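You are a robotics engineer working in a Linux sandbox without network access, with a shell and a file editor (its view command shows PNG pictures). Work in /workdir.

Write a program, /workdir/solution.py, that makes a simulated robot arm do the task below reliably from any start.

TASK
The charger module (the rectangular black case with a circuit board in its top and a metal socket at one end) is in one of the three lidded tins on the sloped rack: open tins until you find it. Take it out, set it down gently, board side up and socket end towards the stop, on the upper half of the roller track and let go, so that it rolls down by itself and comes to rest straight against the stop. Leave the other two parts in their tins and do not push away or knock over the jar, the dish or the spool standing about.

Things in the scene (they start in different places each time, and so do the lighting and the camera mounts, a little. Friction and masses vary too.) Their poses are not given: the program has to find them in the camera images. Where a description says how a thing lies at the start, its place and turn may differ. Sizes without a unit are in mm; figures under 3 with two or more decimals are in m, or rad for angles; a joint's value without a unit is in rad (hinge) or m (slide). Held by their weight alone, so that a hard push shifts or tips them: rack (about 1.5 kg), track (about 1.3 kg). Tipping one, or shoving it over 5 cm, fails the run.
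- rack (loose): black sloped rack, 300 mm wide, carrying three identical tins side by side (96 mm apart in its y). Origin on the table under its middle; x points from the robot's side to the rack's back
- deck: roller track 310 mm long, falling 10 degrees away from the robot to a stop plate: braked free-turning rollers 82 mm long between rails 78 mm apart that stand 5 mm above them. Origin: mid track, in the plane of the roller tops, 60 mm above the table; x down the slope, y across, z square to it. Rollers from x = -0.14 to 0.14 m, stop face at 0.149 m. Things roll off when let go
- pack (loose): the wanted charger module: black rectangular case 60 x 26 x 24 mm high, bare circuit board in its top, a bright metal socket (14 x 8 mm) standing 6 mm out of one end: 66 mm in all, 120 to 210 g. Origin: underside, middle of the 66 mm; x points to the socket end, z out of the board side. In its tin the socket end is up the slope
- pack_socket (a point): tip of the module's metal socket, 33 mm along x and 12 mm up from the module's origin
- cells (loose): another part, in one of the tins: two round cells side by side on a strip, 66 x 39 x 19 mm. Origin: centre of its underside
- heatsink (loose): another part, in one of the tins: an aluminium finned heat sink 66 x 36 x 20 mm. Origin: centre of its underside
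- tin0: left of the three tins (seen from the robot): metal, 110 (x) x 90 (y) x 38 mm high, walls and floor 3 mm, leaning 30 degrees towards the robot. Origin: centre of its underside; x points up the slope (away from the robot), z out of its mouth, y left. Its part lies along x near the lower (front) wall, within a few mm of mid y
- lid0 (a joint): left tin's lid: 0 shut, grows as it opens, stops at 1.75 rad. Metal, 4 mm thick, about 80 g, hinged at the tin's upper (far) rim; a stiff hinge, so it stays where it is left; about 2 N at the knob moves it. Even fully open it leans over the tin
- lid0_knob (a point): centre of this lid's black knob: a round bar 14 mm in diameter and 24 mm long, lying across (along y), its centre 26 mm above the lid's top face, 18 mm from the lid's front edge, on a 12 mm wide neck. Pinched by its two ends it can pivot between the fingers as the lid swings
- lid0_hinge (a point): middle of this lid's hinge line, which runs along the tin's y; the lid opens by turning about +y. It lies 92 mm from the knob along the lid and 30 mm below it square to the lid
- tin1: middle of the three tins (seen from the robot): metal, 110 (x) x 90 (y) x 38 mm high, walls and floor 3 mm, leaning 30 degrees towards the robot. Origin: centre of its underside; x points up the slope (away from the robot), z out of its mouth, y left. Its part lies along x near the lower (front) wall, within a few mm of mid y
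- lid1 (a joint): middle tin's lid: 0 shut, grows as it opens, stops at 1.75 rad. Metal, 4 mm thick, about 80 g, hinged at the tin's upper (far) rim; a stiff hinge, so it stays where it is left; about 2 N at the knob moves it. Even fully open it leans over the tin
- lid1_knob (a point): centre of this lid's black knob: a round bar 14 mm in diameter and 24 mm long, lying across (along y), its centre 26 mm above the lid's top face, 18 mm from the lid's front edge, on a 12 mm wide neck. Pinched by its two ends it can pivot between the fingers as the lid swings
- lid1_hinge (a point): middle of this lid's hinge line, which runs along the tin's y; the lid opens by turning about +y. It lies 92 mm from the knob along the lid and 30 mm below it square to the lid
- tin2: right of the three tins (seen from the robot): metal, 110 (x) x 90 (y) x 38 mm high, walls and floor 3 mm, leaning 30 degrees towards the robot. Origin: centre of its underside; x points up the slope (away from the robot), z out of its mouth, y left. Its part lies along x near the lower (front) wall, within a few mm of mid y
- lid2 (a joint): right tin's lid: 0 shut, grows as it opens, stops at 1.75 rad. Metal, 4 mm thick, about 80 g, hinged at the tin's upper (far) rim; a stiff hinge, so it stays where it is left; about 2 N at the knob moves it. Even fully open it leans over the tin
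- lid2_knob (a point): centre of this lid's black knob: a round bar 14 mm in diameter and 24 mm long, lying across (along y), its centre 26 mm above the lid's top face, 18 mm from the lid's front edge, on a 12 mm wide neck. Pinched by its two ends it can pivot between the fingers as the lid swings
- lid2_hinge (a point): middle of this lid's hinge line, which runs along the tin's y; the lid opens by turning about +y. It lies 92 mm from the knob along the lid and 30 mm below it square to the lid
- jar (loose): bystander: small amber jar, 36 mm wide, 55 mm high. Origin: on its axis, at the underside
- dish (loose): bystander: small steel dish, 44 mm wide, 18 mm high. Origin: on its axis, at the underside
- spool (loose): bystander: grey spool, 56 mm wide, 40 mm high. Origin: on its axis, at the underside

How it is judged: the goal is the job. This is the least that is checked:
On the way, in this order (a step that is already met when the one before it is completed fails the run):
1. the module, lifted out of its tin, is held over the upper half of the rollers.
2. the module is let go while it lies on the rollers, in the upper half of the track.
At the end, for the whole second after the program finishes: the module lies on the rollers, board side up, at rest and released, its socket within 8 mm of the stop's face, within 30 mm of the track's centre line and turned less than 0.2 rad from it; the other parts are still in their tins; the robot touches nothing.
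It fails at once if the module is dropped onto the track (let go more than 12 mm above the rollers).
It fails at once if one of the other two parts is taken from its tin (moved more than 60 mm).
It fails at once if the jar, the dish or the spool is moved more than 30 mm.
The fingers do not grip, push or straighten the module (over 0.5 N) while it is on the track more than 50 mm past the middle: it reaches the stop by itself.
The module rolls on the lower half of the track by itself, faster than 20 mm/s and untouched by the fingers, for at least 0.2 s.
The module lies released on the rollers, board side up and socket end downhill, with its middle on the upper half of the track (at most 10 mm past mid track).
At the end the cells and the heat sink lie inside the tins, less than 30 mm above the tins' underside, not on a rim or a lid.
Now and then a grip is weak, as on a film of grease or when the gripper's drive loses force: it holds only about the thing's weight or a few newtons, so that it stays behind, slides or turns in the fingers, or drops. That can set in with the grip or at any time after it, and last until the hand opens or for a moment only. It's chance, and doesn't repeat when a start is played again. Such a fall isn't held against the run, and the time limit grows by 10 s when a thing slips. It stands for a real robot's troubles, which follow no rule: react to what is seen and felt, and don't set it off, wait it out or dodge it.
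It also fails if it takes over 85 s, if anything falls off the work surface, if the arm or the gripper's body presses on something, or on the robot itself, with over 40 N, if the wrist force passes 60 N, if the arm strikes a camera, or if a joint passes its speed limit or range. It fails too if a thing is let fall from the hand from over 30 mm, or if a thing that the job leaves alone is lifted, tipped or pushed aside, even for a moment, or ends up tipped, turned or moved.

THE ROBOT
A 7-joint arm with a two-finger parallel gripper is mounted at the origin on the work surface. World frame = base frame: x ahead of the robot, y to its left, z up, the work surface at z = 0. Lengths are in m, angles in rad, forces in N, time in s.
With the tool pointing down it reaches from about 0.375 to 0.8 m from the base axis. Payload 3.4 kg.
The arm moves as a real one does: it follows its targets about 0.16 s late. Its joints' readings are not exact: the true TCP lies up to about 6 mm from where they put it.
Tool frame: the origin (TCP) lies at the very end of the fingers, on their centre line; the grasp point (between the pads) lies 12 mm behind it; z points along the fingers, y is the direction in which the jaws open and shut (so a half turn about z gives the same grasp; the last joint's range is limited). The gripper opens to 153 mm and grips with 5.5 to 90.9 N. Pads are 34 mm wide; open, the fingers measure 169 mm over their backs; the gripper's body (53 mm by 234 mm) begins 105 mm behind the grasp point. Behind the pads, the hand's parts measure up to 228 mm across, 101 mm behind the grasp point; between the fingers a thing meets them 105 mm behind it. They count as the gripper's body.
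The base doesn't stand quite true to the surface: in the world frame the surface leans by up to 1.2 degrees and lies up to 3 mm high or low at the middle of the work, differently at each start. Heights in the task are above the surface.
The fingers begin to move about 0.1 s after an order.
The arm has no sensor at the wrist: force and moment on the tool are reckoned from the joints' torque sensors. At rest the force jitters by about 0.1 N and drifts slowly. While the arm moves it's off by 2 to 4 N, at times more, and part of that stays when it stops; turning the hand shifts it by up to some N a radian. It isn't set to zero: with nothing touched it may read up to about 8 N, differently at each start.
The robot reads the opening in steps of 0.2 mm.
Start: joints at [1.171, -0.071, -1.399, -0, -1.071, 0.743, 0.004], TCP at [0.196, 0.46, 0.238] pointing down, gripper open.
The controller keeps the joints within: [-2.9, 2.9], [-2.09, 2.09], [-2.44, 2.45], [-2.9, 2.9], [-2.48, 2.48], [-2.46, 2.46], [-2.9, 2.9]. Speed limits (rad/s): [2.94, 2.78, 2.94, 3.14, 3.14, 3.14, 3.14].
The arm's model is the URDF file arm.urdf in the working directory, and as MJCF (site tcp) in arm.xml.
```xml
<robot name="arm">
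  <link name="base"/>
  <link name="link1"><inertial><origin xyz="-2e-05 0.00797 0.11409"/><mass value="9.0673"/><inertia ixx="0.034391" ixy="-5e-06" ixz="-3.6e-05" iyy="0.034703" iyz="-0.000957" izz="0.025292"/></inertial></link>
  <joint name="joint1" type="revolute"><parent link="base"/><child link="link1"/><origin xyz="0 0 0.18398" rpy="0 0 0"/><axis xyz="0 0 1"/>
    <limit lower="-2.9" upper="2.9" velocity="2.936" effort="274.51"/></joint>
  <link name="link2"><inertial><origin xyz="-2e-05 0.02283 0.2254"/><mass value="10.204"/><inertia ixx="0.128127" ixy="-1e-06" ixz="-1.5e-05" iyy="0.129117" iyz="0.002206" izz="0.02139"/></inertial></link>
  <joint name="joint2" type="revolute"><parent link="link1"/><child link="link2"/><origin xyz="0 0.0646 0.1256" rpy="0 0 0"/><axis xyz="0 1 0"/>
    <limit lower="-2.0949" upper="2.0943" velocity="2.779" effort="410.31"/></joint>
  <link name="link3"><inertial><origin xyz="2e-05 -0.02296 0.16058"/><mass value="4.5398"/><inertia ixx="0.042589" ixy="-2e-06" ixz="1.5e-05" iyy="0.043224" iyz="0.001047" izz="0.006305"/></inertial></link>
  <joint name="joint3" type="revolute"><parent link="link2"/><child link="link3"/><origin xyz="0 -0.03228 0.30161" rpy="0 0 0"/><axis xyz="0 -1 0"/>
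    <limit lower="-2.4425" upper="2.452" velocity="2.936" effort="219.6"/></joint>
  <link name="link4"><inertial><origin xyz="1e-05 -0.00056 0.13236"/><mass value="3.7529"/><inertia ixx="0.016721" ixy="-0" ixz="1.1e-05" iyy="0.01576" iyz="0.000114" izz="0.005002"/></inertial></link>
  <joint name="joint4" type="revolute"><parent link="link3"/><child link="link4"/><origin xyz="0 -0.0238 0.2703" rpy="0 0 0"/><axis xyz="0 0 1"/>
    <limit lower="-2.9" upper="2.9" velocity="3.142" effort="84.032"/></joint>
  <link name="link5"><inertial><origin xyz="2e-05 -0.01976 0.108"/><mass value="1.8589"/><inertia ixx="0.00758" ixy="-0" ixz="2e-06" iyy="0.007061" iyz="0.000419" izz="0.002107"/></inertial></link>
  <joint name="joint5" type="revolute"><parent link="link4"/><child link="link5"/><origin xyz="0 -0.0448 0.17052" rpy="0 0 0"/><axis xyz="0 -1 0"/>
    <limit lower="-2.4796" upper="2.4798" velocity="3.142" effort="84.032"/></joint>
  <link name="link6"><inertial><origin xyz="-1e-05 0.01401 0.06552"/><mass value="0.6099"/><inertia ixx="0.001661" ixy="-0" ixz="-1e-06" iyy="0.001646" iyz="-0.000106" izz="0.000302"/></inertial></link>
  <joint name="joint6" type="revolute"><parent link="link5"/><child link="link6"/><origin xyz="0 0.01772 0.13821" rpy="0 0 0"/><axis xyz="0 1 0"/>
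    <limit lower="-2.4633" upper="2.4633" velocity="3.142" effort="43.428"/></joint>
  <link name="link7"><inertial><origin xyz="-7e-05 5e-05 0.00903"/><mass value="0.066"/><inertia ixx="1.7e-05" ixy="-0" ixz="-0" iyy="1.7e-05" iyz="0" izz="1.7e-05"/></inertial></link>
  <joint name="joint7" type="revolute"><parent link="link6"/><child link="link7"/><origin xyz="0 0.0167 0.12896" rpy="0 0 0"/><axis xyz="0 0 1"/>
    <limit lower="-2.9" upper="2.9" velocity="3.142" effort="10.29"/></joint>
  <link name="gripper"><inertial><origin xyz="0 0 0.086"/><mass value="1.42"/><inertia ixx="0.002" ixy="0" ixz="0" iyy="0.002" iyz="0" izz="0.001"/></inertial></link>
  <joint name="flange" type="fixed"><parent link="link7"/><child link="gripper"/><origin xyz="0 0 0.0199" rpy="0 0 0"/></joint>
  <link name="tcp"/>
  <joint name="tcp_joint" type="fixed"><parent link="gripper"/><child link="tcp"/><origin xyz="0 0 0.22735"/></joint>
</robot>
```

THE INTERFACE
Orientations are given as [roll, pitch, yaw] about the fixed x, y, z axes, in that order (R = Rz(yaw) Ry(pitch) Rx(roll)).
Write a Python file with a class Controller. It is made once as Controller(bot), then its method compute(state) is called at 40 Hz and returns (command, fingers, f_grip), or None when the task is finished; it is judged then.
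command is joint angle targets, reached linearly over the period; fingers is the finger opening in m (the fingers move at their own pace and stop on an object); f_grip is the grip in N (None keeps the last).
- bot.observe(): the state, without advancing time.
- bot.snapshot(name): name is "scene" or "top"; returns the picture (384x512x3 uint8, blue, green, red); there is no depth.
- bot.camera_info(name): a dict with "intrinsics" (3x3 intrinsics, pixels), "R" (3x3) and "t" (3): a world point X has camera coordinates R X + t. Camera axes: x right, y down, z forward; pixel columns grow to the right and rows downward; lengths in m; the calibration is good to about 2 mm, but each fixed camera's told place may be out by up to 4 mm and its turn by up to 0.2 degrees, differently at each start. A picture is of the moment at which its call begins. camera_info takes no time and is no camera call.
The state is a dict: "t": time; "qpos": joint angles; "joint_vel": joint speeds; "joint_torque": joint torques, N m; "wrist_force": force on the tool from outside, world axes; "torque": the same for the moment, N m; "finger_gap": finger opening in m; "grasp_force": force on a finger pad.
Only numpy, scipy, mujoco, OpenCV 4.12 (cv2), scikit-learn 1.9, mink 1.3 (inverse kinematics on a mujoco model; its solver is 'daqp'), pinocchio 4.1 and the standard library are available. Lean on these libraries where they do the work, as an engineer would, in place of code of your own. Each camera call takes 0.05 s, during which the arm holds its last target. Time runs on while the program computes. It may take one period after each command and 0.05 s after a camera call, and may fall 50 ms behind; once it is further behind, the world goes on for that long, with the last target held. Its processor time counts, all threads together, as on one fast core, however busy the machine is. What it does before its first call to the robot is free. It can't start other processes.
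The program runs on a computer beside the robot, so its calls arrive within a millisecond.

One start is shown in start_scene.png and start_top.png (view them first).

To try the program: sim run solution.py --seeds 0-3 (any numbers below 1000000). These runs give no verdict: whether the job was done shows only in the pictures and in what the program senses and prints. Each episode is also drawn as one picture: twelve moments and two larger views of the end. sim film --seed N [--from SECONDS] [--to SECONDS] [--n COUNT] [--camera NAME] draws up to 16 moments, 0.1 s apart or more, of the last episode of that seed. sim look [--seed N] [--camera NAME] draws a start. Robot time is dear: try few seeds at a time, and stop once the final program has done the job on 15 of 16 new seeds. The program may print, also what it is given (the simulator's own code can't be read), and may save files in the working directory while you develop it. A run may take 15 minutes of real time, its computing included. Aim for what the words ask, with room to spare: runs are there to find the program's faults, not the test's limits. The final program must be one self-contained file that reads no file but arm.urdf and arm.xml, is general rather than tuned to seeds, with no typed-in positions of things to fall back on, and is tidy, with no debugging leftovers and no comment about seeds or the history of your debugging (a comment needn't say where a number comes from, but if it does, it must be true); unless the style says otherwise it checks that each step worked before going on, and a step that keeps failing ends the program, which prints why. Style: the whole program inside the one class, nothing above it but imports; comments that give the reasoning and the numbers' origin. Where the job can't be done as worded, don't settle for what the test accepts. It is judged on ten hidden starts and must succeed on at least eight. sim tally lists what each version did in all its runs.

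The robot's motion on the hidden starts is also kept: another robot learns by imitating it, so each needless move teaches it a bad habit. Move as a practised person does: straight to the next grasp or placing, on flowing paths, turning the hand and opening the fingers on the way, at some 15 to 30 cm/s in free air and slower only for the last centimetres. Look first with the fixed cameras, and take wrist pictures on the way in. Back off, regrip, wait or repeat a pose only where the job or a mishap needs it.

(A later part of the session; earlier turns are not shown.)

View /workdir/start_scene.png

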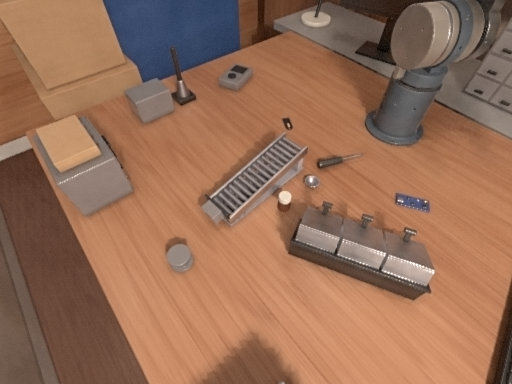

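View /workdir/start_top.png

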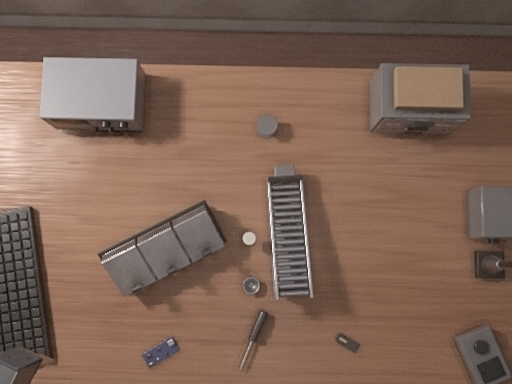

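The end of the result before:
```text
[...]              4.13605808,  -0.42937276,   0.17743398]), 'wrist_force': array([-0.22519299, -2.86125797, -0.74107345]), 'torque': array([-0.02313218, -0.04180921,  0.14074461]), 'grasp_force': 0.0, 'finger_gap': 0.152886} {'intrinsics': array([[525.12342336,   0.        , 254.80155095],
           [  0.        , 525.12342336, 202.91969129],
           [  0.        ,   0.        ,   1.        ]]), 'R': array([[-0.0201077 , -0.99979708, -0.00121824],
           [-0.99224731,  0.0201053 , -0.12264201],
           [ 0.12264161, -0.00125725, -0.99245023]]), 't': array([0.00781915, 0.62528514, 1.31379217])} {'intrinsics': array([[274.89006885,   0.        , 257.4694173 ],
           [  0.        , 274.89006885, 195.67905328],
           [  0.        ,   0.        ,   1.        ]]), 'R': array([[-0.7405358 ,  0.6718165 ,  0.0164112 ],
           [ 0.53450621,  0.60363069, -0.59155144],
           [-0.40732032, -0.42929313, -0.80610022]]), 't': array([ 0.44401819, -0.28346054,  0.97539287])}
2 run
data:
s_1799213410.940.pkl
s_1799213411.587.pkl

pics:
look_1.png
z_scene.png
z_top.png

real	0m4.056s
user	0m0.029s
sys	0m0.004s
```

```bash
cd /workdir; rm data/*; cat > dump.py <<'E'
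import numpy as np, pickle, os, time
class Controller:
    def __init__(s,bot):
        s.bot=bot
    def compute(s,state):
        d={'state':state}
        for n in ('scene','top'):
            d[n]=[s.bot.snapshot(n) for _ in range(2)]; d[n+'_info']=s.bot.camera_info(n)
        f=f'data/t_{abs(d["top_info"]["t"][0])*1e8:.0f}.pkl'
        pickle.dump(d,open(f,'wb'))
        print('FILE',f)
        return None
E
sim run dump.py --seeds 0-23 > dump.log; awk '/^seed/{s=$2; sub(":","",s)} /FILE/{print "mv "$2" data/s"s".pkl"}' dump.log | sh; ls data
python -c "
import pickle,cv2,numpy as np
D=[pickle.load(open(f'data/s{i}.pkl','rb')) for i in range(24)]
for n in ('top','scene'):
  for h in (0,1):
    cv2.imwrite(f'pics/all_{n}{h}.png',np.vstack([np.hstack([D[h*12+r*4+c][n][0] for c in range(4)]) for r in range(3)]))
for d in D:
  print([np.round(-d[n+'_info']['R'].T@d[n+'_info']['t'],3) for n in ('top','scene')], np.std(d['top'][0].astype(float)-d['top'][1]))
"
```

```text
s0.pkl
s1.pkl
s10.pkl
s11.pkl
s12.pkl
s13.pkl
s14.pkl
s15.pkl
s16.pkl
s17.pkl
s18.pkl
s19.pkl
s2.pkl
s20.pkl
s21.pkl
s22.pkl
s23.pkl
s3.pkl
s4.pkl
s5.pkl
s6.pkl
s7.pkl
s8.pkl
s9.pkl
[array([ 0.452, -0.03 ,  1.358]), array([0.866, 0.306, 0.659])] 3.225533222105443
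[array([ 0.459, -0.003,  1.381]), array([0.878, 0.292, 0.611])] 3.1631458358938445
[array([ 0.441, -0.006,  1.38 ]), array([0.883, 0.308, 0.645])] 3.04399524677332
[array([ 0.432, -0.012,  1.377]), array([0.871, 0.298, 0.646])] 3.045621864123322
[array([ 0.454, -0.013,  1.387]), array([0.889, 0.329, 0.638])] 3.30840079436016
[array([ 0.446, -0.016,  1.369]), array([0.871, 0.288, 0.643])] 2.9988480777318607
[array([ 0.493, -0.023,  1.374]), array([0.876, 0.303, 0.645])] 3.0985548550767836
[array([ 0.421, -0.035,  1.361]), array([0.855, 0.284, 0.623])] 3.18273459918863
[array([0.477, 0.008, 1.373]), array([0.902, 0.312, 0.612])] 3.1841644666814677
[array([0.463, 0.004, 1.383]), array([0.883, 0.323, 0.62 ])] 3.03492342022591
[array([ 0.491, -0.023,  1.391]), array([0.877, 0.311, 0.638])] 3.0551150127609255
[array([ 0.433, -0.003,  1.384]), array([0.856, 0.333, 0.636])] 3.0527510025235367
[array([0.438, 0.016, 1.37 ]), array([0.864, 0.323, 0.652])] 3.060316897156069
[array([ 0.486, -0.015,  1.385]), array([0.898, 0.309, 0.642])] 3.1051881504315726
[array([0.454, 0.004, 1.373]), array([0.879, 0.306, 0.633])] 2.9880605518404146
[array([ 0.437, -0.021,  1.379]), array([0.866, 0.278, 0.629])] 3.065167219966847
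[array([ 0.452, -0.015,  1.382]), array([0.891, 0.313, 0.627])] 3.0908991671146
[array([ 0.469, -0.015,  1.368]), array([0.875, 0.285, 0.645])] 3.201308680991837
[array([ 0.433, -0.026,  1.381]), array([0.867, 0.314, 0.628])] 3.117318366972929
[array([ 0.453, -0.027,  1.375]), array([0.888, 0.298, 0.636])] 3.0325718951803142
[array([0.451, 0.03 , 1.381]), array([0.87 , 0.305, 0.654])] 3.0829065819433943
[array([0.492, 0.024, 1.369]), array([0.879, 0.299, 0.647])] 2.9376214820384954
[array([ 0.452, -0.008,  1.354]), array([0.884, 0.331, 0.643])] 3.166694293558616
[array([0.449, 0.015, 1.392]), array([0.869, 0.322, 0.631])] 3.1003028363879928
```

View /workdir/pics/all_top0.png

View /workdir/pics/all_scene0.png

View /workdir/pics/all_top1.png

View /workdir/pics/all_scene1.png

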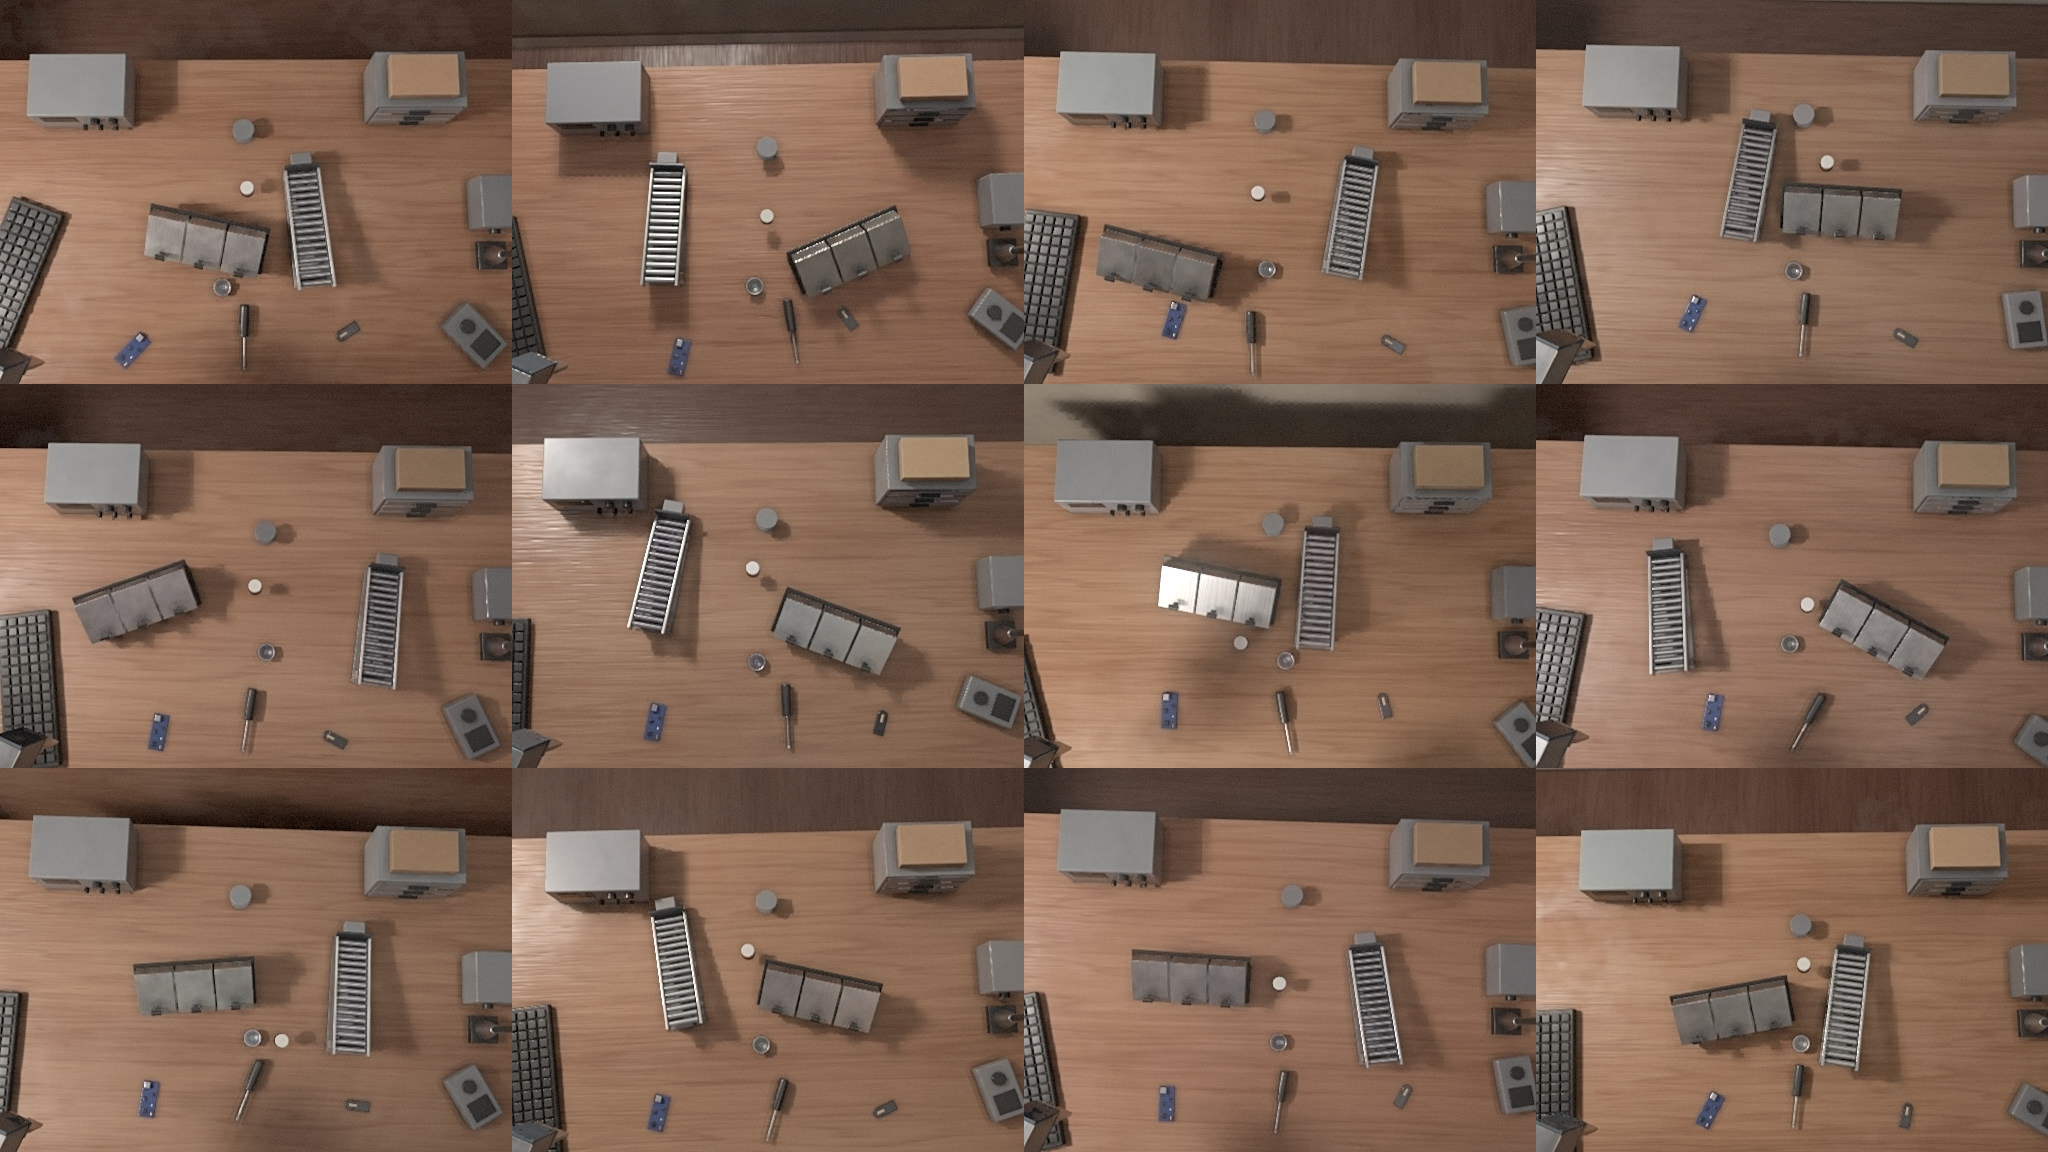

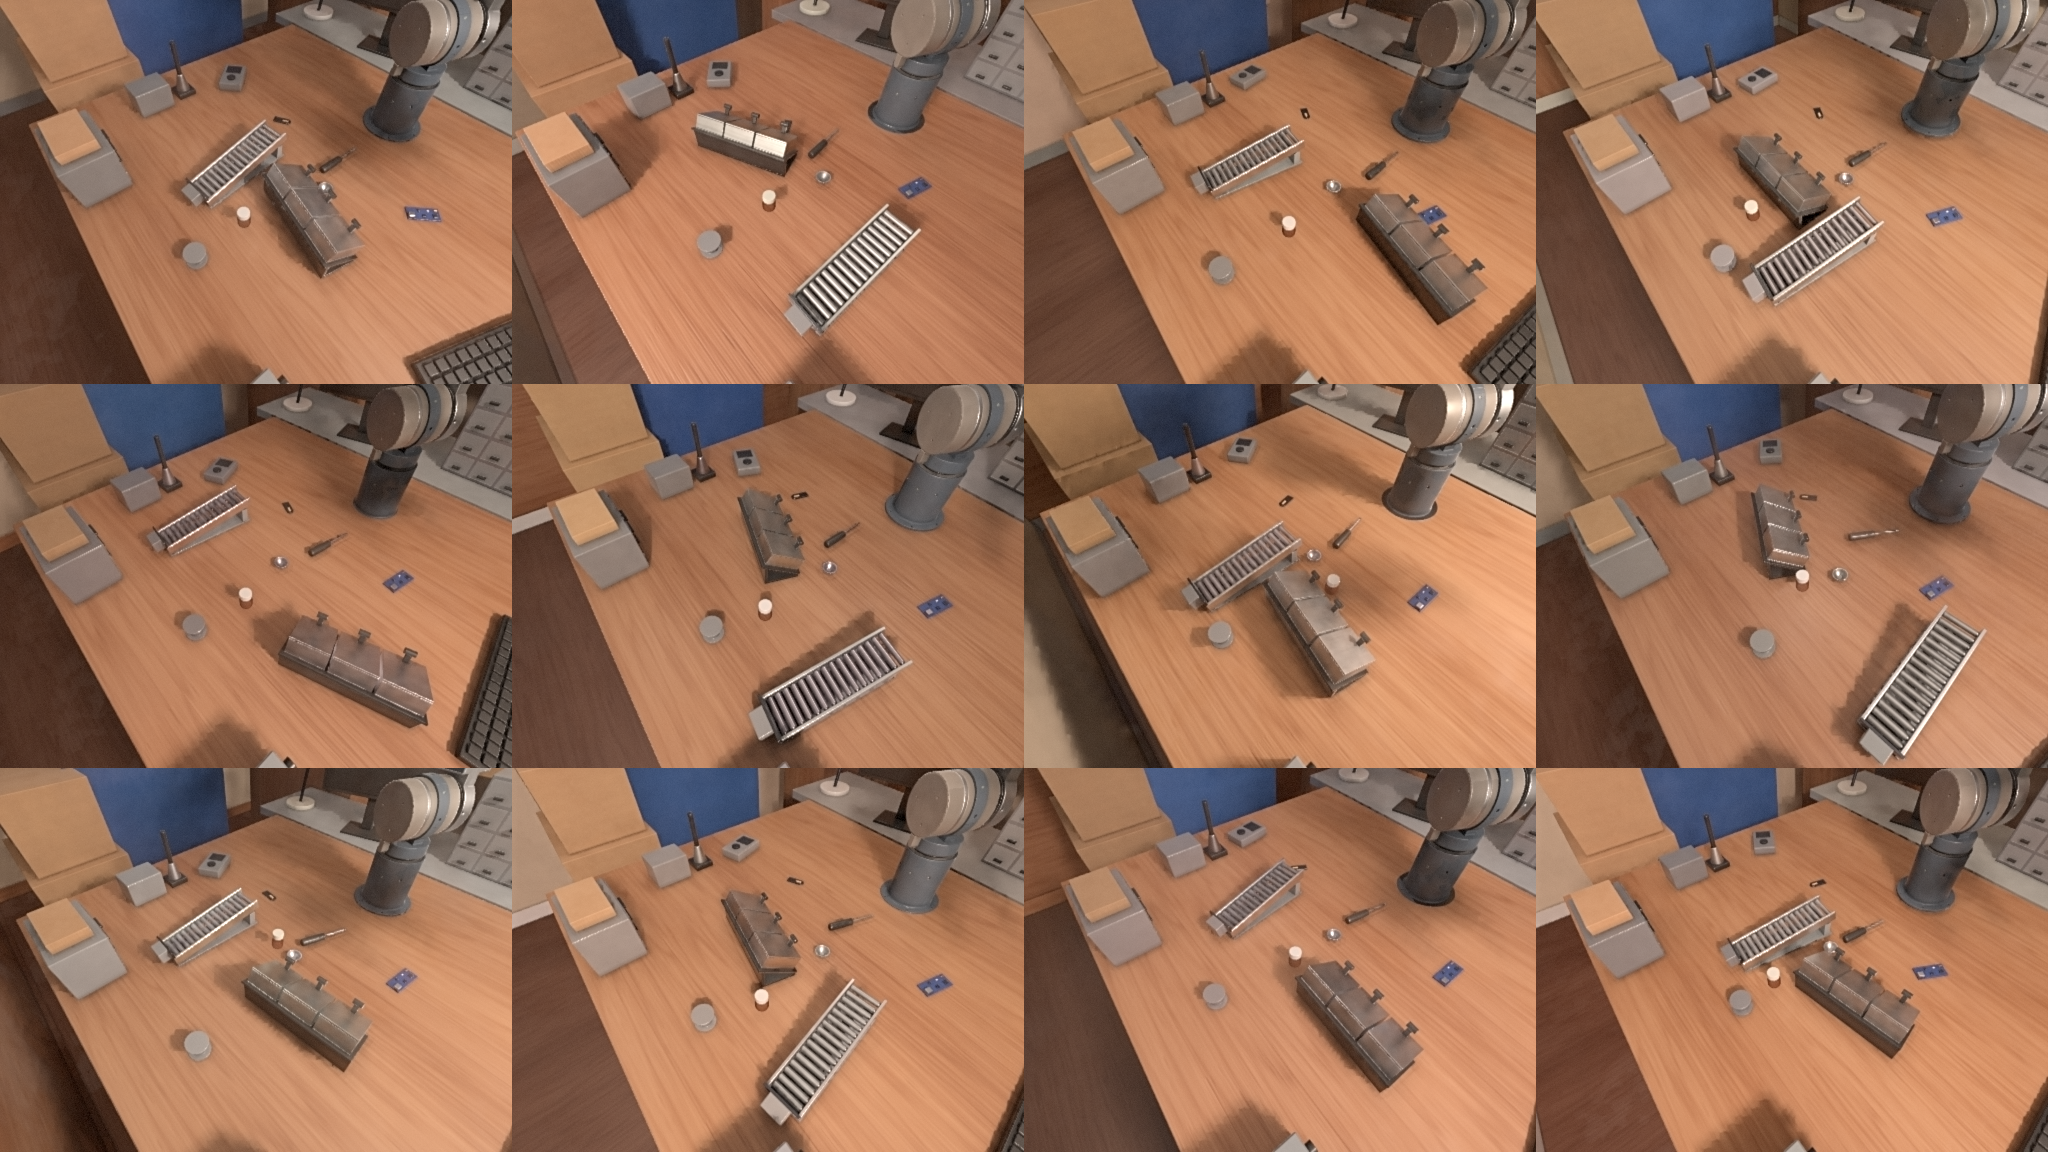

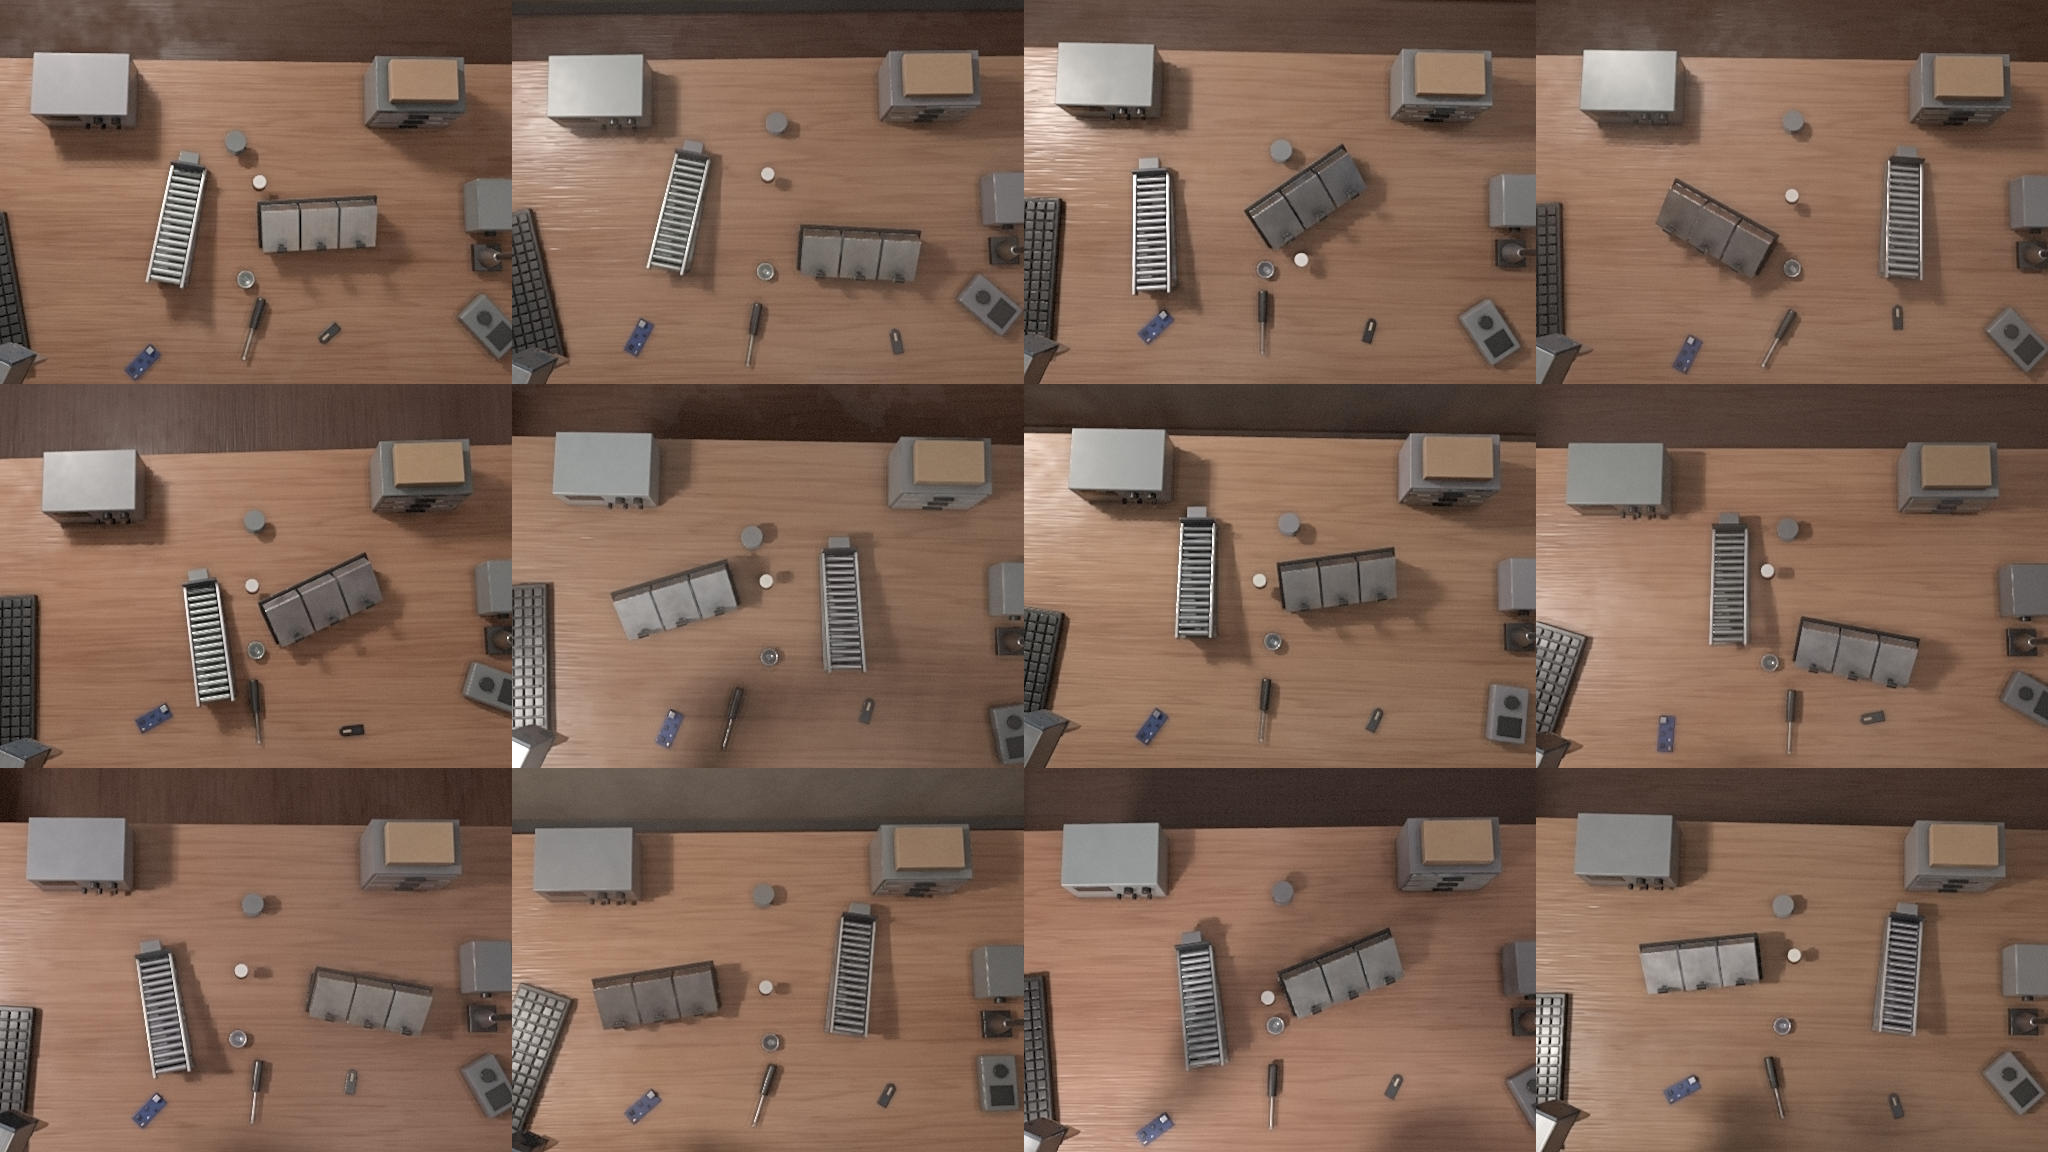

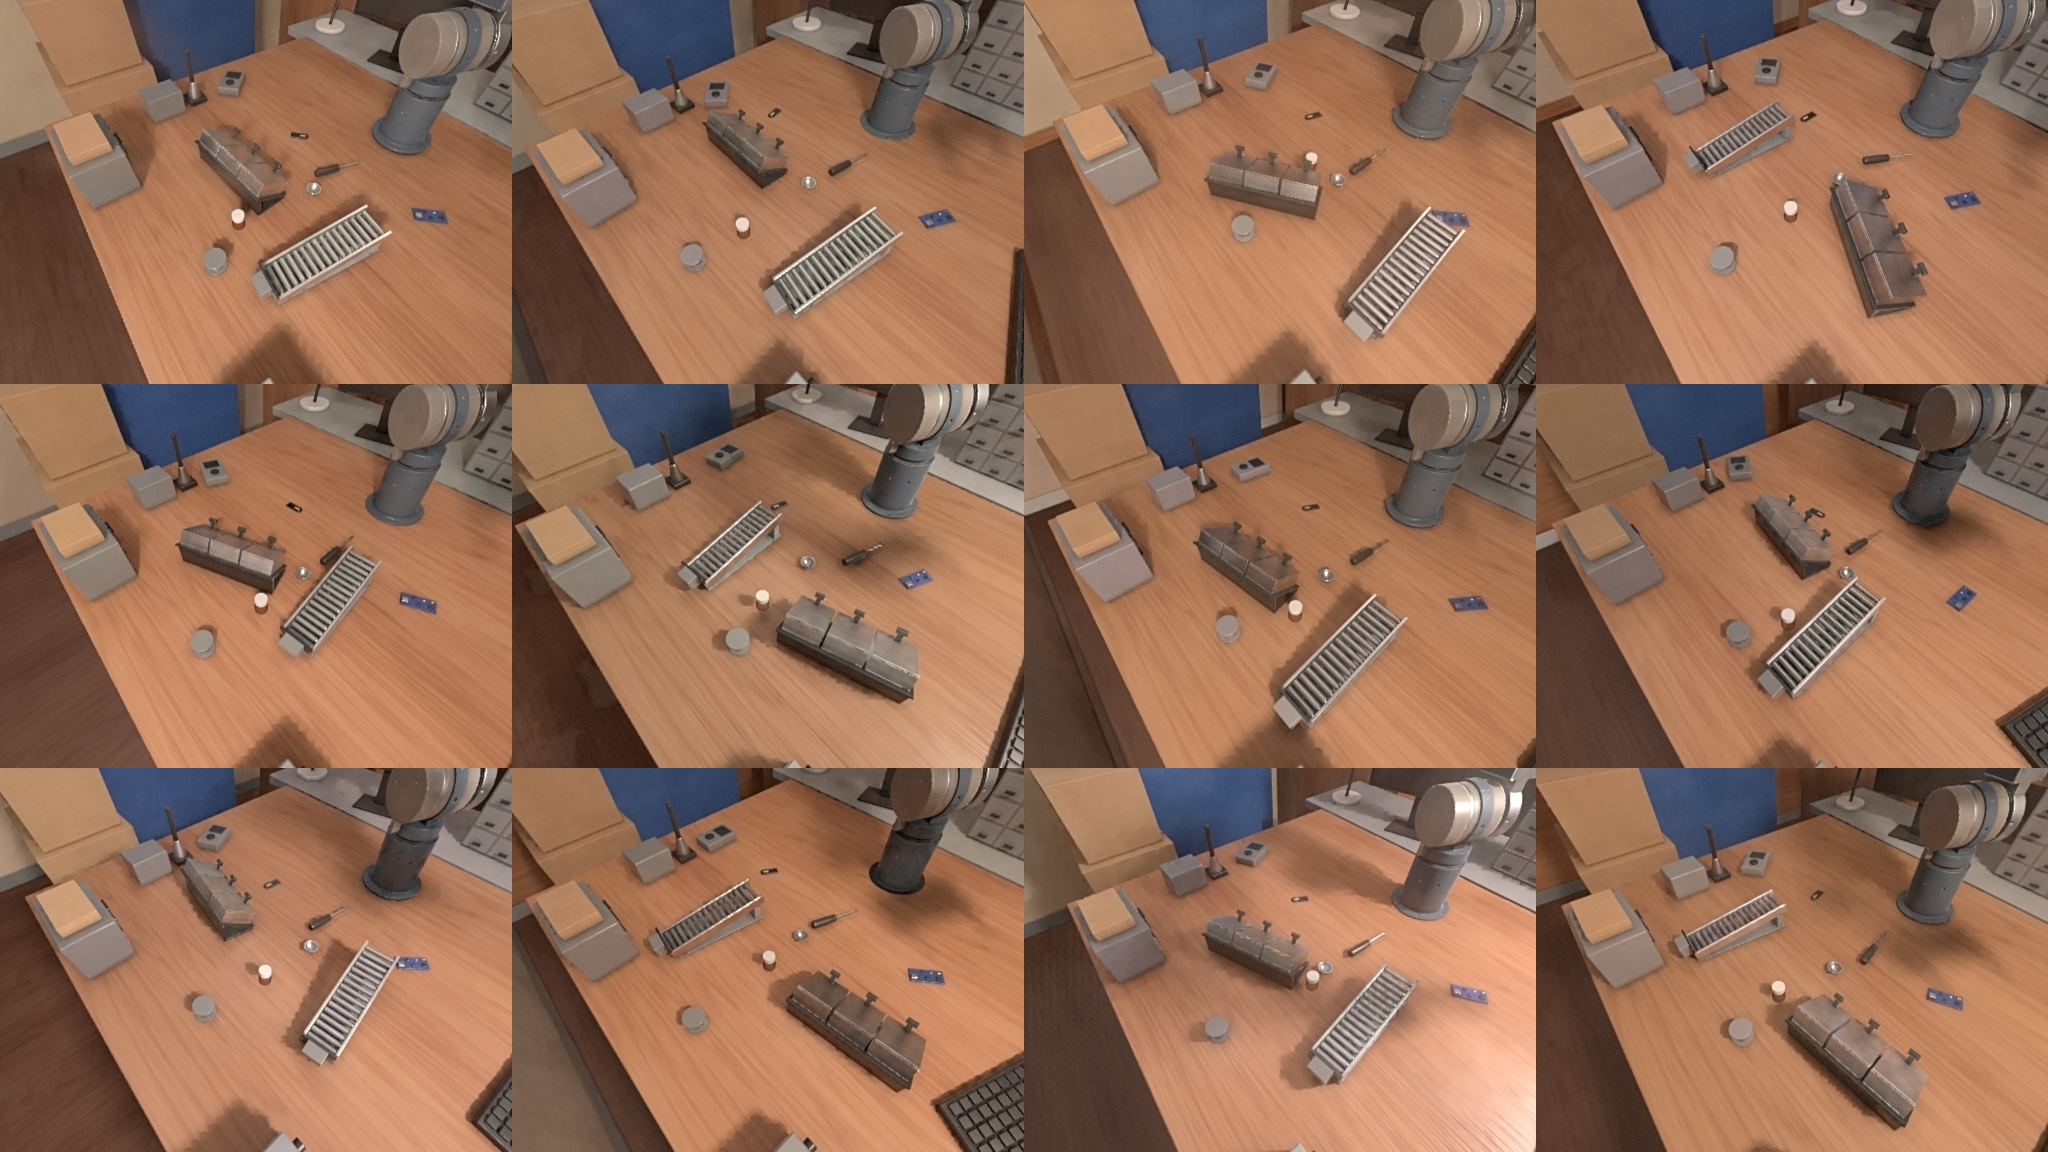

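```bash
cd /workdir; python -c "
import pickle,cv2,numpy as np
def z(s,n,cx,cy,w=80,h=70,k=6):
    d=pickle.load(open(f'data/s{s}.pkl','rb')); im=(d[n][0]/2.+d[n][1]/2.)
    im=cv2.getRectSubPix(im.astype('f'),(2*w,2*h),(cx,cy))
    return cv2.resize(np.clip(255*(im/255)**.8,0,255).astype('uint8'),None,fx=k,fy=k,interpolation=cv2.INTER_CUBIC)
cv2.imwrite('pics/z.png',np.vstack([np.hstack([z(15,'scene',340,250),z(5,'scene',265,155)]),np.hstack([z(4,'scene',355,280),z(21,'scene',200,150)])]))
"
```

View /workdir/pics/z.png

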